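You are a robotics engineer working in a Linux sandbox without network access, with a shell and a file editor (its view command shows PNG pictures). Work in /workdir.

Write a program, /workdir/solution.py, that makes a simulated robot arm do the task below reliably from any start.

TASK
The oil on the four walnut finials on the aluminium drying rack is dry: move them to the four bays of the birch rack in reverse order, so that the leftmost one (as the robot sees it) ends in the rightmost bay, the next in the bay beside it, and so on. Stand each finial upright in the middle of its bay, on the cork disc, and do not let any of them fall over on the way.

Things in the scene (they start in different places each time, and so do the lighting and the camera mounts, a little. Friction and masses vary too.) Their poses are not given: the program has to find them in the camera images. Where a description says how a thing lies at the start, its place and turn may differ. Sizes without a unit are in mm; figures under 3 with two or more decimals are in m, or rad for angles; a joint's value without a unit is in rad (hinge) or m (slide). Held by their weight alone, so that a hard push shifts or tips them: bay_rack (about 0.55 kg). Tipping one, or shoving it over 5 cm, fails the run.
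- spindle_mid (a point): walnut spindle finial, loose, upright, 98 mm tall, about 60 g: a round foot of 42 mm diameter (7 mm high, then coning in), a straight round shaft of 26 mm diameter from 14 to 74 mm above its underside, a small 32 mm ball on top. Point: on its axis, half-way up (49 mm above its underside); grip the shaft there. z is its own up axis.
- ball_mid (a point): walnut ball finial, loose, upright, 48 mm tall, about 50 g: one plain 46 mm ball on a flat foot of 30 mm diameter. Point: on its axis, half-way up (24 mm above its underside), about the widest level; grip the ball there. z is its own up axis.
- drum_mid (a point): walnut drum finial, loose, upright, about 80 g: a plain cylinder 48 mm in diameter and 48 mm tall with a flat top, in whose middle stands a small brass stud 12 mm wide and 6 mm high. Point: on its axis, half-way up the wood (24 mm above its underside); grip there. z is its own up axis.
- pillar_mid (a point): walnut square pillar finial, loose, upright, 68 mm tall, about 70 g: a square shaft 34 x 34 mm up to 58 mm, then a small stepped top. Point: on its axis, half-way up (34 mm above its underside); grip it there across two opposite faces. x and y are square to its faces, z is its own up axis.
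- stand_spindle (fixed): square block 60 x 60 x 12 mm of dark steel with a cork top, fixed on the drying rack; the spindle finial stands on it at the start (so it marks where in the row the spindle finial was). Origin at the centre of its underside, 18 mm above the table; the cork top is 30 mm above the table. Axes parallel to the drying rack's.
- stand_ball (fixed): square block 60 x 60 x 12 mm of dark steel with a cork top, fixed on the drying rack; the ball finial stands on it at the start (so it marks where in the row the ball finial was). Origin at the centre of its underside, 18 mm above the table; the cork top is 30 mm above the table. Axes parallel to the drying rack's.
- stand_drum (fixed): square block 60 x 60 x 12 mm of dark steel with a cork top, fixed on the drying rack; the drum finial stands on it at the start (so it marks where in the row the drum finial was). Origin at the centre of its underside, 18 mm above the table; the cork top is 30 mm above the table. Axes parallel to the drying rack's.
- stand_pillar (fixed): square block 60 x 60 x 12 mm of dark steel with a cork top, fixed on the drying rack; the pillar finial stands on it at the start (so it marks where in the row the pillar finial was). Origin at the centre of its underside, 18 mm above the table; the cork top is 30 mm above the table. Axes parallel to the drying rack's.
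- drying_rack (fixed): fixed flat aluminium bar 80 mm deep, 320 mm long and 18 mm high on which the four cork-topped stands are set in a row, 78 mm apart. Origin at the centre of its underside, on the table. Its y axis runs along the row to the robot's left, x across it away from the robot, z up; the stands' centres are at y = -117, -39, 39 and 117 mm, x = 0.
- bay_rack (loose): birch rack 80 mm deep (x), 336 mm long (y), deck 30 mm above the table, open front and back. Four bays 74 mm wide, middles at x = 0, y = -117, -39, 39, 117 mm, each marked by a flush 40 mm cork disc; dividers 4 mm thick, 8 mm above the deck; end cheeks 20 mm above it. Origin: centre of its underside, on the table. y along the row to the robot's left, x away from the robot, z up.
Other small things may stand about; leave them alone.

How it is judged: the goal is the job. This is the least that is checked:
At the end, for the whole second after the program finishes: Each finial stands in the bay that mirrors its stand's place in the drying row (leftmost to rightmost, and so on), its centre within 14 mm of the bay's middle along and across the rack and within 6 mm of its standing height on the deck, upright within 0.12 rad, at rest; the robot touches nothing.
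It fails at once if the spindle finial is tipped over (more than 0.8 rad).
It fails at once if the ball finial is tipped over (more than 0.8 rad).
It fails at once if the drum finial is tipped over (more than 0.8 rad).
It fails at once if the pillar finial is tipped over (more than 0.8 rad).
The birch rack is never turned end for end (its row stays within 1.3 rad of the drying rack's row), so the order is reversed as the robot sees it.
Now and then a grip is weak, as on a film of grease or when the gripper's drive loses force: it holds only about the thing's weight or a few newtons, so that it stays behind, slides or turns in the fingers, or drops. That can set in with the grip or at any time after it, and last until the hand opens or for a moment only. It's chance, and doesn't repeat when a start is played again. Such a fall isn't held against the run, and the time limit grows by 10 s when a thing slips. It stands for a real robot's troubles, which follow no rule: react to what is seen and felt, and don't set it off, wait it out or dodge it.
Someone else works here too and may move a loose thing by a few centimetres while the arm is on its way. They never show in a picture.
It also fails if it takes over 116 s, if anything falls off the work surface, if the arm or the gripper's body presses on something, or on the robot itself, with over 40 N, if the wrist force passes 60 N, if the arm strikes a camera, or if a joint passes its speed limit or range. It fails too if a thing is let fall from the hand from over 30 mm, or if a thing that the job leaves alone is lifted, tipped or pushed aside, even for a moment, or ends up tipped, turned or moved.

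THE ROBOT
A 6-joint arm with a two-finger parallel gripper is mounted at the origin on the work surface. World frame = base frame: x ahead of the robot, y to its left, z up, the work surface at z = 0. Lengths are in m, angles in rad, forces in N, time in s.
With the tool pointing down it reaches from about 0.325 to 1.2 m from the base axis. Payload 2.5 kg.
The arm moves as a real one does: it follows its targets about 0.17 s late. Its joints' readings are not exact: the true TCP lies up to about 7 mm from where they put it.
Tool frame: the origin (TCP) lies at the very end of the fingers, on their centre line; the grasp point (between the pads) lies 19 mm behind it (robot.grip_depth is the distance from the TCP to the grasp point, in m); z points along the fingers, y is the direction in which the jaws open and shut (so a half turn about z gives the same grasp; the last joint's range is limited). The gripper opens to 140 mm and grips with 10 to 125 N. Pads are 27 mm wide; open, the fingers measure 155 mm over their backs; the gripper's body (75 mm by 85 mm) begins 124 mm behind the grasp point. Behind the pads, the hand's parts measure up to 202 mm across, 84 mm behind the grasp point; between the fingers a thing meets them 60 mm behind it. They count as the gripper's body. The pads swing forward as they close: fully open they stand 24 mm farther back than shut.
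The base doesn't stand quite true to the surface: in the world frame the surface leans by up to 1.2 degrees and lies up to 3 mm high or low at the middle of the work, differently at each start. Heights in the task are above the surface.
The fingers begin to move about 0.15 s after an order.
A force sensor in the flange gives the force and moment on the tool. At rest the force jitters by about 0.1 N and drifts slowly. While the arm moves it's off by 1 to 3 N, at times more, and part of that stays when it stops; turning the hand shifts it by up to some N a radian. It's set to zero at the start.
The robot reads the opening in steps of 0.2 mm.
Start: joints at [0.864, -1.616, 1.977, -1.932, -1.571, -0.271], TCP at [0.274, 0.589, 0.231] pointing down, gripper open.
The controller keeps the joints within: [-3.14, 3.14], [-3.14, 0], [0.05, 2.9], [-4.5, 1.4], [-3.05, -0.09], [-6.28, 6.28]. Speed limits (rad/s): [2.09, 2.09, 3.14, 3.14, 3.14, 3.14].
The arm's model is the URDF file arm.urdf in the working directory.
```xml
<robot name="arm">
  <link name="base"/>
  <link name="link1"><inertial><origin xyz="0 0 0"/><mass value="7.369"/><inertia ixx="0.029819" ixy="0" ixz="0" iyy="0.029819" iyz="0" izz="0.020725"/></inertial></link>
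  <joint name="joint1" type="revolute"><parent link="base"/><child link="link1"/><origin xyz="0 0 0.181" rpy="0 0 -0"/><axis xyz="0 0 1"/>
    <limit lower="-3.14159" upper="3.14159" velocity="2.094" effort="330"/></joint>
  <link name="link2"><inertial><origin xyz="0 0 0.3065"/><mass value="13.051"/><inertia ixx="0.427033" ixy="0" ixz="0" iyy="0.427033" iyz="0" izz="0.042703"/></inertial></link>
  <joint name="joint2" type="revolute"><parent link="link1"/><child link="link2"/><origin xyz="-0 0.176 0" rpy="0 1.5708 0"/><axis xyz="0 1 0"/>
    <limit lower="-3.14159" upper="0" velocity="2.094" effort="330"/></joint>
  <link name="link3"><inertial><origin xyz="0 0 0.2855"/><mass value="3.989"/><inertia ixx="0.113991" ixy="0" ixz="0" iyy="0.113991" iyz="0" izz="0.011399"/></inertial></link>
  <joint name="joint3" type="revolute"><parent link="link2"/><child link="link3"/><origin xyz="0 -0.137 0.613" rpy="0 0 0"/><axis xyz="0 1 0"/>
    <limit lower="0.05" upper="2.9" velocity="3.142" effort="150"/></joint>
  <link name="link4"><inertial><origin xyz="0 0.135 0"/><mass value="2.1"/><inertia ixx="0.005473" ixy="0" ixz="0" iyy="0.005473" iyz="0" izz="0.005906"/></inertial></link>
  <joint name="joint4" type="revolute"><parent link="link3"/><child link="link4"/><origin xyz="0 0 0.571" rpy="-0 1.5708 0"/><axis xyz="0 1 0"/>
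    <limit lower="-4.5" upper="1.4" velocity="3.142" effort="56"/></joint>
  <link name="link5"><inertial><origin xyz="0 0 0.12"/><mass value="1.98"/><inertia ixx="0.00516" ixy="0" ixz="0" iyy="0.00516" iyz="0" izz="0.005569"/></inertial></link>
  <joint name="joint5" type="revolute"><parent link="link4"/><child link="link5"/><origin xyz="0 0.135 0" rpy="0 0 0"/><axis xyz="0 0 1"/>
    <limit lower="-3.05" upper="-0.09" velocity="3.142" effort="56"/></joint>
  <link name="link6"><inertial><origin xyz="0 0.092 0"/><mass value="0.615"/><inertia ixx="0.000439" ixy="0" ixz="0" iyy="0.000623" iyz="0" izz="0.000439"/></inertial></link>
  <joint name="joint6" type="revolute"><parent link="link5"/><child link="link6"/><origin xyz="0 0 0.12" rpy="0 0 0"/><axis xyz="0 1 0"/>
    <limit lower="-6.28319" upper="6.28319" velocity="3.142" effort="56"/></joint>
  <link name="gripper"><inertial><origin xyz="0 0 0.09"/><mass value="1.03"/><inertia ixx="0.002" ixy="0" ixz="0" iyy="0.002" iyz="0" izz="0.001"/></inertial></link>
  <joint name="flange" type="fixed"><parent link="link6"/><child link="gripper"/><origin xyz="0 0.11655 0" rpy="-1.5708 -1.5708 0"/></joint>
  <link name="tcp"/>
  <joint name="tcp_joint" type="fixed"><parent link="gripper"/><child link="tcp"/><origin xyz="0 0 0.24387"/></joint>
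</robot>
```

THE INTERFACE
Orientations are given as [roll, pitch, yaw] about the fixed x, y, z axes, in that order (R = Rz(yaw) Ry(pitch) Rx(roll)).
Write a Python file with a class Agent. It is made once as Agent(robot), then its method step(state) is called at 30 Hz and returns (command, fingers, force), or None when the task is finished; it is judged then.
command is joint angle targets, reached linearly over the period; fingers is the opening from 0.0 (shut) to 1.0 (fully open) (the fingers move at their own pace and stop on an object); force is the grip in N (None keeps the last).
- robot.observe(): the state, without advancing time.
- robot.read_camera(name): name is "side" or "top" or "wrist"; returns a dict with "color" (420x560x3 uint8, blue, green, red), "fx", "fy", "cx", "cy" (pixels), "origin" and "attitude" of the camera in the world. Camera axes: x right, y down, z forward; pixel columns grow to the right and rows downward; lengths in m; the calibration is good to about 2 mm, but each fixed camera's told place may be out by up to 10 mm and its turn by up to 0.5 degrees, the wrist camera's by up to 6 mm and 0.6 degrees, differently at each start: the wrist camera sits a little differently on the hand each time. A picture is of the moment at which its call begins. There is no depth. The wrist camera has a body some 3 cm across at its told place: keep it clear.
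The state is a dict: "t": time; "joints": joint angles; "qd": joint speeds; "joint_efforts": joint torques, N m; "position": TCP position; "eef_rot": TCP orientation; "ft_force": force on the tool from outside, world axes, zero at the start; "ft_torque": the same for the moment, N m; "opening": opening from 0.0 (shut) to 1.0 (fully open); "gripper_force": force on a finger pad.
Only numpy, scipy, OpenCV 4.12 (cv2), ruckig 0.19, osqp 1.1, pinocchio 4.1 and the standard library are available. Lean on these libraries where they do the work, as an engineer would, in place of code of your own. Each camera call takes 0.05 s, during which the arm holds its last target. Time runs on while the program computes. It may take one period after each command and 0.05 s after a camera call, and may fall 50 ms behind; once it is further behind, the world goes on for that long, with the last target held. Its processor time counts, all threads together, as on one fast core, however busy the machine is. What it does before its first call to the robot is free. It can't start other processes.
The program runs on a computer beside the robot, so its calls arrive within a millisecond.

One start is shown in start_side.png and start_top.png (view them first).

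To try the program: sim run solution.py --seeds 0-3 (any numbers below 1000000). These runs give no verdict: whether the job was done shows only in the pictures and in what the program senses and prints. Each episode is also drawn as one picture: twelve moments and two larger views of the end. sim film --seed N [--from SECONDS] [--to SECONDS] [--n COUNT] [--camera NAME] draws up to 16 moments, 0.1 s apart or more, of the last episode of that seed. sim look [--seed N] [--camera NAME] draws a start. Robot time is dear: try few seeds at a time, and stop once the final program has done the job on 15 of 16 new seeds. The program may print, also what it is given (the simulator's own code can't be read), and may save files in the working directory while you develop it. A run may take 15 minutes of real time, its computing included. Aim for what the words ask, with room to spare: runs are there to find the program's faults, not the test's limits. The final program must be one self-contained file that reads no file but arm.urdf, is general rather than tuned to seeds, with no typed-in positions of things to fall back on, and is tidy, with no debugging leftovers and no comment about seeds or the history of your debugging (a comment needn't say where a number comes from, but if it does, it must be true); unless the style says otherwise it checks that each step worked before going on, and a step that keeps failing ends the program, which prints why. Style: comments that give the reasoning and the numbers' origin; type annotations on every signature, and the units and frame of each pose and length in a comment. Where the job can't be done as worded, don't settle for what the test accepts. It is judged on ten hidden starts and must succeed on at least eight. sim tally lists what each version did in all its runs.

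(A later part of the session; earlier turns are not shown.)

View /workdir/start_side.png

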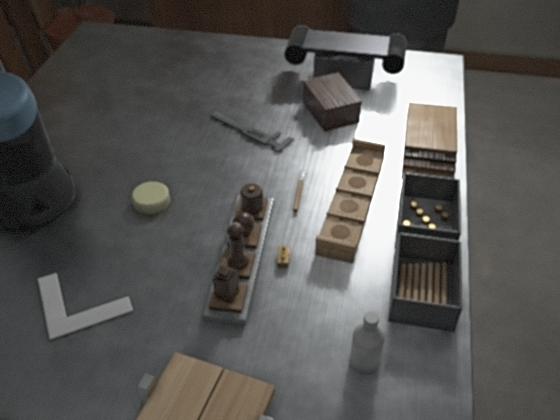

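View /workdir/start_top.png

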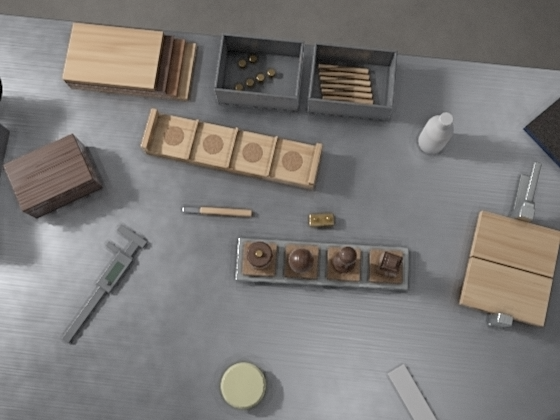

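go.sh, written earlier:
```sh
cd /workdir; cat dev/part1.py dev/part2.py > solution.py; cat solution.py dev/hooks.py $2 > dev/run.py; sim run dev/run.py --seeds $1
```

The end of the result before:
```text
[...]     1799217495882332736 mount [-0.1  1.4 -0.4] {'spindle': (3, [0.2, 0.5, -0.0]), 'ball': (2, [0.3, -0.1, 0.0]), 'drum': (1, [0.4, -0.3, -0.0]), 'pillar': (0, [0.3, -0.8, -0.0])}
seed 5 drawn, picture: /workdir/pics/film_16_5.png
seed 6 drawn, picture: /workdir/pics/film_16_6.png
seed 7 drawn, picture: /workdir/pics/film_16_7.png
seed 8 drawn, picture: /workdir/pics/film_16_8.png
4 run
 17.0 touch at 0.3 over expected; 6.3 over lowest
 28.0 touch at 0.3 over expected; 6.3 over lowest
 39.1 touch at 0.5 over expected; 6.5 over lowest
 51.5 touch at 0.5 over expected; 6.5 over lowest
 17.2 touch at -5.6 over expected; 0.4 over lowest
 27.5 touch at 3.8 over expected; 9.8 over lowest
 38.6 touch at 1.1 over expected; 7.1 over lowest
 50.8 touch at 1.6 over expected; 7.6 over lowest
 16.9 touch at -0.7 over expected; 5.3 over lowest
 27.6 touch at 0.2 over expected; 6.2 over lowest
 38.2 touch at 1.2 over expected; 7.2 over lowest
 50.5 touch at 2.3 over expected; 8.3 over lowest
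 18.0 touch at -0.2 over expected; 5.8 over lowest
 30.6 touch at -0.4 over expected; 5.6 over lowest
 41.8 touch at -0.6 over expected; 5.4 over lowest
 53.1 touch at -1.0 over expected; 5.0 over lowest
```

```bash
cd /workdir; sed -n 1,26p data/r_*659817774.txt; python3 -c "
import numpy as np,glob
np.set_printoptions(suppress=True,precision=4,linewidth=150)
t=np.load(glob.glob('data/r_*659817774.npy')[0]);print(t[(t[:,0]>15.8)&(t[:,0]<17.6)][::3])"
cat > dev/drop.py <<'E'

_Agent2=Agent
class Agent(_Agent2):
    drop=None;done=False
    def carry(s,f):
        if not s.done and f.name in WHICH:
            s.done=True;s.drop=s.arm.state['t']+float(np.random.default_rng(int(_TAG)).uniform(.5,1.6));print('INJECT',f.name,round(s.drop,1))
        yield from super().carry(f)
    def step(s,st):
        r=super().step(st)
        if r is not None and s.drop and s.drop<st['t']<s.drop+.3:
            if not hasattr(s,'g'):s.g=st['opening']+.06
            r=(r[0],s.g,r[2])
        return r
E
(echo "WHICH=('spindle',)"; cat dev/drop.py) > dev/d.py; bash dev/go.sh 9-10 dev/d.py; (echo "WHICH=('pillar','ball')"; cat dev/drop.py) > dev/d.py; bash dev/go.sh 11-12 dev/d.py
```

```text
  5.6 #4 mount_error pads [6.2 1.8 3.6][-0.1  0.   0.2] sc 0.74 su 0.96
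  5.6 #4 fit_rack rack [458.  -67.5   2.7][ 0.4 -0.1 -6. ] sc 0.85 su 0.99
  5.6 #4 fit_rack rack [458.1 -67.4   3.2][ 0.7 -0.1 -6. ] sc 0.90 su 0.99
  5.6 #4 fit_rack stands [ 572.3 -103.     3.5][ 0.6 -0.  -2.7] sc 0.79 su 0.90
  5.6 #4 fit_rack stands [ 572.4 -102.9    3.8][ 0.9 -0.1 -2.7] sc 0.84 su 0.90
  7.6 #5 locate spindle [576.6  15.8  35.6][ 0.9 -0.1 -2.7] sc 0.83 su 0.97
  7.6 #5 locate spindle [576.6  15.8  35.6][ 0.9 -0.1 -2.7] sc 0.83 su 0.97
  8.1 #6 locate spindle [576.6  15.7  35.6][ 0.9 -0.1 -2.7] sc 0.84 su 0.93
  8.1 #6 locate spindle [576.6  15.7  35.6][ 0.9 -0.1 -2.7] sc 0.84 su 0.93
  9.3 #7 locate spindle [576.5  16.1  35.6][ 0.9 -0.1 -2.7] sc 0.79 su 0.91
  9.3 #7 locate spindle [576.5  16.1  35.6][ 0.9 -0.1 -2.7] sc 0.79 su 0.91
  9.8 #8 pick spindle slip[ 0.1  0.3 -0. ][-0. -0.  0.] gap 30.0 F 18 sc 0.79 su 0.87
 10.6 #9 see_in_hand spindle slip[ 0.2  0.1 -0.3][-0.1 -0.   0. ] gap 30.4 F 10 sc 0.79 su 1.00
 10.6 route [[527.0, 18.0], [446.0, -184.0], [446.0, -184.0]] 64
 11.6 #10 see_in_hand spindle slip[-0.1 -0.5 -0.4][-0.5  0.  -0. ] gap 30.4 F 10 sc 0.79 su 0.98
 13.4 #11 see_in_hand spindle slip[ 0.1 -3.8 -0.7][-2.7 -0.   0. ] gap 30.4 F 10 sc 0.79 su 1.00
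 13.4 #12 see_in_hand spindle slip[ 0.1 -3.8 -0.4][-2.7 -0.   0. ] gap 30.4 F 10 sc 0.79 su 1.00
 13.4 #12 fit_rack rack [455.9 -67.9   3.2][ 0.7 -0.1 -6. ] sc 0.47 su 0.96
 13.4 #12 fit_rack rack [455.9 -67.9   3.2][ 0.7 -0.1 -6. ] sc 0.51 su 0.95
 17.2 touch at -5.6 over expected; 0.4 over lowest
 17.2 #13 fit_rack rack [455.8 -67.7   3.2][ 0.7 -0.1 -6. ] sc 0.48 su 0.87
 17.2 #13 fit_rack rack [455.8 -67.7   3.2][ 0.7 -0.1 -6. ] sc 0.48 su 0.86
 18.9 #14 fit_rack rack [456.  -67.5   3.2][ 0.7 -0.1 -6. ] sc 0.60 su 0.98
 18.9 #14 fit_rack rack [456.  -67.5   3.2][ 0.7 -0.1 -6. ] sc 0.60 su 0.98
 18.9 #14 locate spindle [ 443.1 -187.9   31.7][ 0.7 -0.1 -6. ] sc 0.89 su 0.96
 18.9 #14 locate spindle [ 443.1 -187.9   31.7][ 0.7 -0.1 -6. ] sc 0.89 su 0.98
[[15.8083  0.4433 -0.1856  0.066  -0.7771 -1.0348 -0.2729  0.0304  9.7056]
 [15.9083  0.4433 -0.1856  0.0652 -1.4577 -0.9152 -0.2052  0.0304  9.7057]
 [16.0083  0.4433 -0.1856  0.0644 -1.1445 -1.2916 -0.2151  0.0304  9.705 ]
 [16.1083  0.4433 -0.1856  0.0636 -1.2052 -0.9207 -0.2293  0.0304  9.7056]
 [16.2083  0.4433 -0.1856  0.0628 -0.6774 -1.4963 -0.369   0.0304  9.7055]
 [16.3083  0.4433 -0.1856  0.062  -0.6759 -1.5498  0.8711  0.0304  9.7409]
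 [16.4083  0.4434 -0.1857  0.0613 -0.8339 -1.8959  1.0455  0.0304  9.7726]
 [16.5083  0.4434 -0.1857  0.0605 -0.146  -1.6788  1.3011  0.0304  9.8114]
 [16.6083  0.4434 -0.1857  0.0597 -0.2168 -1.505   1.0708  0.0304  9.8543]
 [16.7083  0.4434 -0.1857  0.0589 -0.5391 -1.0024  1.3958  0.0304  9.8848]
 [16.8083  0.4434 -0.1857  0.0581 -1.63   -2.1442  2.085   0.0304  9.8835]
 [16.9083  0.4434 -0.1857  0.0573 -1.2623 -1.4357  1.7013  0.0304  9.8764]
 [17.0083  0.4434 -0.1857  0.0565 -1.0266 -1.0424  2.2146  0.0304  9.7312]
 [17.1083  0.4434 -0.1857  0.0557 -2.4687 -1.1473  4.8492  0.0302 17.4723]
 [17.2083  0.4436 -0.1859  0.0557 -2.908  -0.091   8.9475  0.03   17.2168]
 [17.5083  0.4437 -0.186   0.0557 -3.092   0.0911  9.9889  0.03   17.2302]]
seed 9: ran (53.54 s, 2.41 s of it while the program computed)
  peaks (forces smoothed over 0.04 s; joint_speed as a share of its limit): {'wrist_N': 11.94, 'joint_speed': 0.54}; upsets: ['bay_rack was moved 22 mm at 12.4 s']
  printed:
    INJECT spindle 47.2
    47.7 s, spindle: it slipped out of the fingers.
    Stopped: the spindle finial lies where the hand cannot stand it up.
    force dips [47.8]
    1799217610986333702 mount [-2.1 -3.   0.2] {'spindle': (3, [116.7, 26.9, -9.8]), 'drum': (2, [0.3, -2.4, -0.0]), 'pillar': (1, [0.5, -0.5, -0.0]), 'ball': (0, [0.4, -1.4, 0.0])}
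seed 10: ran (86.0 s, 2.87 s of it while the program computed)
  peaks (forces smoothed over 0.04 s; joint_speed as a share of its limit): {'wrist_N': 18.9, 'joint_speed': 0.41}
  printed:
    INJECT spindle 24.2
    46.4 s, ball: a rack is not where it was seen before.
    Done: all four finials stand in their bays.
    force dips [11.9]
    1799217610761696019 mount [ 1.5  3.6 -4.7] {'pillar': (3, [-0.4, 0.1, -0.0]), 'ball': (2, [0.3, -0.2, -0.0]), 'spindle': (1, [-0.0, -1.5, -0.0]), 'drum': (0, [0.2, -0.3, -0.0])}
seed 9 drawn, picture: /workdir/pics/film_18_9.png
seed 10 drawn, picture: /workdir/pics/film_18_10.png
2 run
seed 11: ran (74.23 s, 2.38 s of it while the program computed)
  peaks (forces smoothed over 0.04 s; joint_speed as a share of its limit): {'wrist_N': 10.58, 'joint_speed': 0.47}
  printed:
    INJECT ball 11.7
    12.2 s, ball: it slipped out of the fingers.
    Done: all four finials stand in their bays.
    force dips []
    1799217743775452141 mount [ 2.9 -2.8 -4.1] {'pillar': (3, [-0.9, 0.4, -0.0]), 'spindle': (2, [-0.8, -1.0, -0.0]), 'drum': (1, [-0.1, 0.3, -0.0]), 'ball': (0, [3.5, -1.6, 0.0])}
seed 12: ran (37.43 s, 2.92 s of it while the program computed)
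  peaks (forces smoothed over 0.04 s; joint_speed as a share of its limit): {'wrist_N': 11.67, 'joint_speed': 0.47}
  printed:
    INJECT pillar 24.2
    24.7 s, pillar: it slipped out of the fingers.
    Stopped: there is no room for the fingers beside the pillar finial.
    force dips []
    1799217743691108768 mount [-3.7  0.5  2.1] {'ball': (3, [126.3, -157.9, 2.7]), 'drum': (2, [135.9, 1.5, 2.6]), 'pillar': (1, [77.7, 116.3, -28.6]), 'spindle': (0, [-0.7, -0.1, -0.0])}
seed 11 drawn, picture: /workdir/pics/film_20_11.png
seed 12 drawn, picture: /workdir/pics/film_20_12.png
2 run
```

```bash
cd /workdir; for t in 0986333702 3691108768 3775452141; do grep -A22 "slipped out" data/r_*$t.txt; echo; done; sed -n '/INJECT/,/^ 5[0-9]/p' data/r_*0761696019.txt | head -70
```

View /workdir/pics/film_18_9.png

View /workdir/pics/film_20_12.png

View /workdir/pics/film_20_11.png

```text
>>> 47.7 s, spindle: it slipped out of the fingers.
 51.6 #39 locate_anyhow spindle [473.5  52.2 -28.9][-0.6 -2.5  4.2] sc 0.18 su 0.26
      q 0.45
 51.6 #39 locate_anyhow spindle [515.5  57.2  25.6][ 74.2   2.  -80. ] sc 0.43 su 0.92
      q 1.56
 51.6 #39 locate_anyhow spindle [425.7  40.   36.4][ 88.    0.1 101.1] sc 0.40 su 0.69
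      q 1.16
 51.6 #39 locate_anyhow spindle [427.9  43.6  65.4][107.4  -1.   97.2] sc 0.44 su 0.53
      q 1.02
 51.6 plans 338 [515.5  57.2  25.6][ 74.2   0.  -79.5] [  0.  -13.6  35.8][-180.   -45.8  -90. ] [402.3  18.1  35.4][   0.     0.1 -173.9] 0.059
>>> Stopped: the spindle finial lies where the hand cannot stand it up.

>>> 24.7 s, pillar: it slipped out of the fingers.
 28.5 #22 locate_anyhow pillar [586.4  34.1   3.2][  3.2  -2.5 -59.9] sc 0.34 su 0.63
      q 1.02
 28.5 #22 locate_anyhow pillar [567.7  22.9  21.5][ 66.7   2.2 118.4] sc 0.30 su 0.45
      q 0.7
 28.5 #22 locate_anyhow pillar [620.9  53.6  43.9][ 91.5  -6.9 -61.3] sc 0.30 su 0.42
      q 0.68
 28.5 #22 locate_anyhow pillar [546.   13.6  46.1][109.8   3.8 117.7] sc 0.31 su 0.41
      q 0.66
 28.5 #22 locate_anyhow pillar [586.   33.    2.5][-3.3 -2.2 29.6] sc 0.35 su 0.55
      q 0.92
 28.5 #22 locate_anyhow pillar [615.9  49.2  24.6][ 70.3  -3.4 -62.1] sc 0.27 su 0.36
      q 0.57
 28.5 #22 locate_anyhow pillar [544.5  11.4  23.1][ 89.8   3.9 116.3] sc 0.30 su 0.40
      q 0.66
 28.5 #22 locate_anyhow pillar [546.3  12.7  34. ][107.7   3.1 117. ] sc 0.33 su 0.39
      q 0.67
 35.4 #25 locate_anyhow pillar [586.2  35.5   6.9][-2.2 -3.7 31. ] sc 0.33 su 0.77
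      q 1.17
 35.4 #25 locate_anyhow pillar [559.3  20.1  25.1][ 69.5   3.6 117.4] sc 0.27 su 0.42
      q 0.66
 35.4 #25 locate_anyhow pillar [611.5  35.2  21.6][ 88.2   0.8 -76.4] sc 0.28 su 0.34
      q 0.59

>>> 12.2 s, ball: it slipped out of the fingers.
 16.3 #11 locate_anyhow ball [561.5  27.5   2.2][ 3.5 -0.6 -6.1] sc 0.51 su 0.71
      q 1.23
 16.3 #11 locate_anyhow ball [584.4  25.3  15.4][ 71.    1.4 -91.7] sc 0.65 su 0.88
      q 1.52
 16.3 #11 locate_anyhow ball [586.   25.   21.3][ 86.1  -0.1 -92.1] sc 0.61 su 0.80
      q 1.46
 16.3 #11 locate_anyhow ball [583.7  28.5  32.7][112.4   0.4 -82.8] sc 0.63 su 0.79
      q 1.43
 16.3 plans 44 [584.4  25.3  15.4][ 71.    0.  -91.2] [  0.  -12.5  17.6][180.  63.  90.] [703.8 -88.9  36.3][-0.1 -0.2 25.3] 0.073
 19.8 #12 stand_up ball [582.9  26.   13.3][ 71.1   0.1 -91. ] sc 0.65 su 0.97
 29.6 touch at -3.6 over expected; 4.4 over lowest
 35.7 #14 locate_anyhow ball [704.1 -91.1  35.6][-1.2  0.9 -6.1] sc 0.85 su 0.94
      q 1.8
 35.7 #14 locate_anyhow ball [689.7 -72.3  52.8][70.2 -0.  39.3] sc 0.66 su 0.79
      q 1.44
 35.7 #14 locate_anyhow ball [688.5 -71.4  60. ][88.7 -0.1 39.9] sc 0.69 su 0.76
      q 1.42
 35.7 #14 locate_anyhow ball [ 682.6 -101.5   65.1][107.9  -0.  115.2] sc 0.70 su 0.75
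      q 1.38
 35.7 #14 locate ball [704.8 -90.6  36.3][-0.2 -0.4 -6.1] sc 0.86 su 0.94
 35.7 #14 locate ball [704.8 -90.6  36.3][-0.2 -0.4 -6.1] sc 0.86 su 0.94
 37.4 #15 locate drum [489.6  23.2  33.2][-0.2 -0.4 -6.1] sc 0.57 su 0.89

>>> INJECT spindle 24.2
 23.3 route [[457.0, 65.0], [658.0, 16.0], [658.0, 16.0]] 69
 25.0 #21 see_in_hand spindle slip[-0.7 -3.4 -0.6][-2.1  0.  -0. ] gap 35.9 F 16 sc 0.78 su 0.12
 25.0 #21 see_in_hand spindle slip[  0.5 -38.7 -35.6][-25.7   0.    0. ] gap 35.9 F 16 sc 0.33 su 0.47
 25.0 #22 see_in_hand spindle slip[-0.6 -2.4 -0.8][-1.5  0.   0. ] gap 35.9 F 16 sc 0.33 su 0.12
 25.0 #22 see_in_hand spindle slip[  0.3 -38.7 -35.6][-25.6   0.    0. ] gap 35.9 F 16 sc 0.33 su 0.38
 25.0 #22 fit_rack rack [655.7  56.3   7.1][0.4 0.  5. ] sc 0.51 su 0.78
 25.0 #22 fit_rack rack [655.7  56.3   7.1][0.4 0.  5. ] sc 0.52 su 0.77
 25.8 touch at 32.3 over expected; 38.3 over lowest
 25.8 #23 fit_rack rack [655.6  56.2   7.1][0.4 0.  5. ] sc 0.51 su 0.76
 25.8 #23 fit_rack rack [655.6  56.2   7.1][0.4 0.  4.9] sc 0.52 su 0.76
 27.2 #24 fit_rack rack [655.5  56.3   7.1][0.4 0.  4.9] sc 0.70 su 0.83
 27.2 #24 fit_rack rack [655.6  56.2   7.1][0.4 0.  4.9] sc 0.70 su 0.84
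 27.2 #24 locate spindle [662.2  16.7  36.8][0.4 0.  4.9] sc 0.47 su 0.18
 27.2 #24 locate spindle [636.2  23.9  36.8][0.4 0.  4.9] sc 0.47 su 0.54
 28.1 #25 locate spindle [632.6  24.3  36.8][ 0.4  0.1 -4.6] sc 0.77 su 0.83
 28.1 #25 locate spindle [632.5  24.3  36.8][ 0.4  0.1 -4.6] sc 0.77 su 0.83
 28.7 #26 locate spindle [632.5  24.3  36.8][ 0.4  0.1 -4.6] sc 0.76 su 0.85
 28.7 #26 locate spindle [632.5  24.3  36.8][ 0.4  0.1 -4.6] sc 0.76 su 0.85
 29.9 #27 locate spindle [632.5  24.   36.8][ 0.4  0.1 -4.6] sc 0.69 su 0.82
 29.9 #27 locate spindle [632.5  24.   36.8][ 0.4  0.1 -4.6] sc 0.69 su 0.82
 30.4 #28 pick spindle slip[-0.1 -0.1  0. ][ 0.  0. -0.] gap 30.0 F 18 sc 0.69 su 0.78
 31.2 #29 see_in_hand spindle slip[-0.3 -1.3 -0.6][-0.8  0.  -0. ] gap 30.0 F 18 sc 0.69 su 0.91
 31.2 route [[632.0, 24.0], [659.0, 17.0], [659.0, 17.0]] 69
 32.1 #30 see_in_hand spindle slip[-0.3 -1.3 -0.6][-0.8  0.  -0. ] gap 30.0 F 18 sc 0.69 su 0.94
 32.1 #31 see_in_hand spindle slip[-0.2 -1.4 -0.4][-0.9  0.  -0. ] gap 30.0 F 18 sc 0.69 su 0.93
 32.1 #31 fit_rack rack [655.7  55.8   7.1][0.4 0.  4.9] sc 0.56 su 0.87
 32.1 #31 fit_rack rack [655.7  55.7   7. ][0.4 0.  4.9] sc 0.56 su 0.85
 35.3 touch at -0.2 over expected; 5.8 over lowest
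 35.3 #32 fit_rack rack [655.5  56.9   7. ][0.4 0.  4.9] sc 0.50 su 0.80
 35.3 #32 fit_rack rack [655.5  56.9   7. ][0.4 0.  4.9] sc 0.49 su 0.80
 36.9 #33 fit_rack rack [655.6  56.    7. ][0.4 0.  4.9] sc 0.73 su 0.90
 36.9 #33 fit_rack rack [655.6  56.    7. ][0.4 0.  4.9] sc 0.75 su 0.91
 36.9 #33 locate spindle [659.1  16.   36.7][0.4 0.  4.9] sc 0.90 su 1.00
 36.9 #33 locate spindle [659.1  16.   36.7][0.4 0.  4.9] sc 0.90 su 1.00
 38.3 #34 locate ball [448.9 -15.2  38.8][ 0.4 -0.  -4.6] sc 0.83 su 0.98
 38.3 #34 locate ball [448.9 -15.2  38.8][ 0.4 -0.  -4.6] sc 0.83 su 0.98
 39.3 #35 locate ball [448.9 -15.2  38.8][ 0.4 -0.  -4.6] sc 0.80 su 0.93
 39.3 #35 locate ball [448.9 -15.2  38.8][ 0.4 -0.  -4.6] sc 0.80 su 0.93
 40.2 #36 locate ball [448.9 -14.9  38.8][ 0.4 -0.  -4.6] sc 0.73 su 0.92
 40.2 #36 locate ball [448.9 -14.9  38.8][ 0.4 -0.  -4.6] sc 0.73 su 0.92
 40.7 #37 pick ball slip[-0.3  0.5 -0. ][ 0. -0. -0.] gap 43.9 F 17 sc 0.73 su 0.86
 41.5 #38 see_in_hand ball slip[-0.1  0.4  1.2][ 0. -0. -0.] gap 43.9 F 18 sc 0.73 su 0.89
 41.5 route [[449.0, -15.0], [652.0, 95.0], [652.0, 95.0]] 69
 43.4 #39 see_in_hand ball slip[-0.3  0.3  0.6][ 0. -0. -0.] gap 43.9 F 18 sc 0.73 su 1.00
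 43.4 #40 see_in_hand ball slip[-0.1  0.3  0.4][ 0. -0. -0.] gap 43.9 F 18 sc 0.73 su 0.98
 43.4 #40 fit_rack rack [656.4  56.2   7. ][0.4 0.  4.9] sc 0.58 su 0.81
 43.4 #40 fit_rack rack [656.4  56.2   7. ][0.4 0.  4.9] sc 0.57 su 0.82
 46.4 touch at 0.9 over expected; 6.9 over lowest
 46.4 #41 fit_rack rack [656.5  54.1   7. ][0.4 0.  4.9] sc 0.46 su 0.74
 46.4 #41 fit_rack rack [656.5  54.7   7. ][0.4 0.  4.9] sc 0.46 su 0.70
>>> 46.4 s, ball: a rack is not where it was seen before.
 54.1 touch at 0.0 over expected; 6.0 over lowest
```

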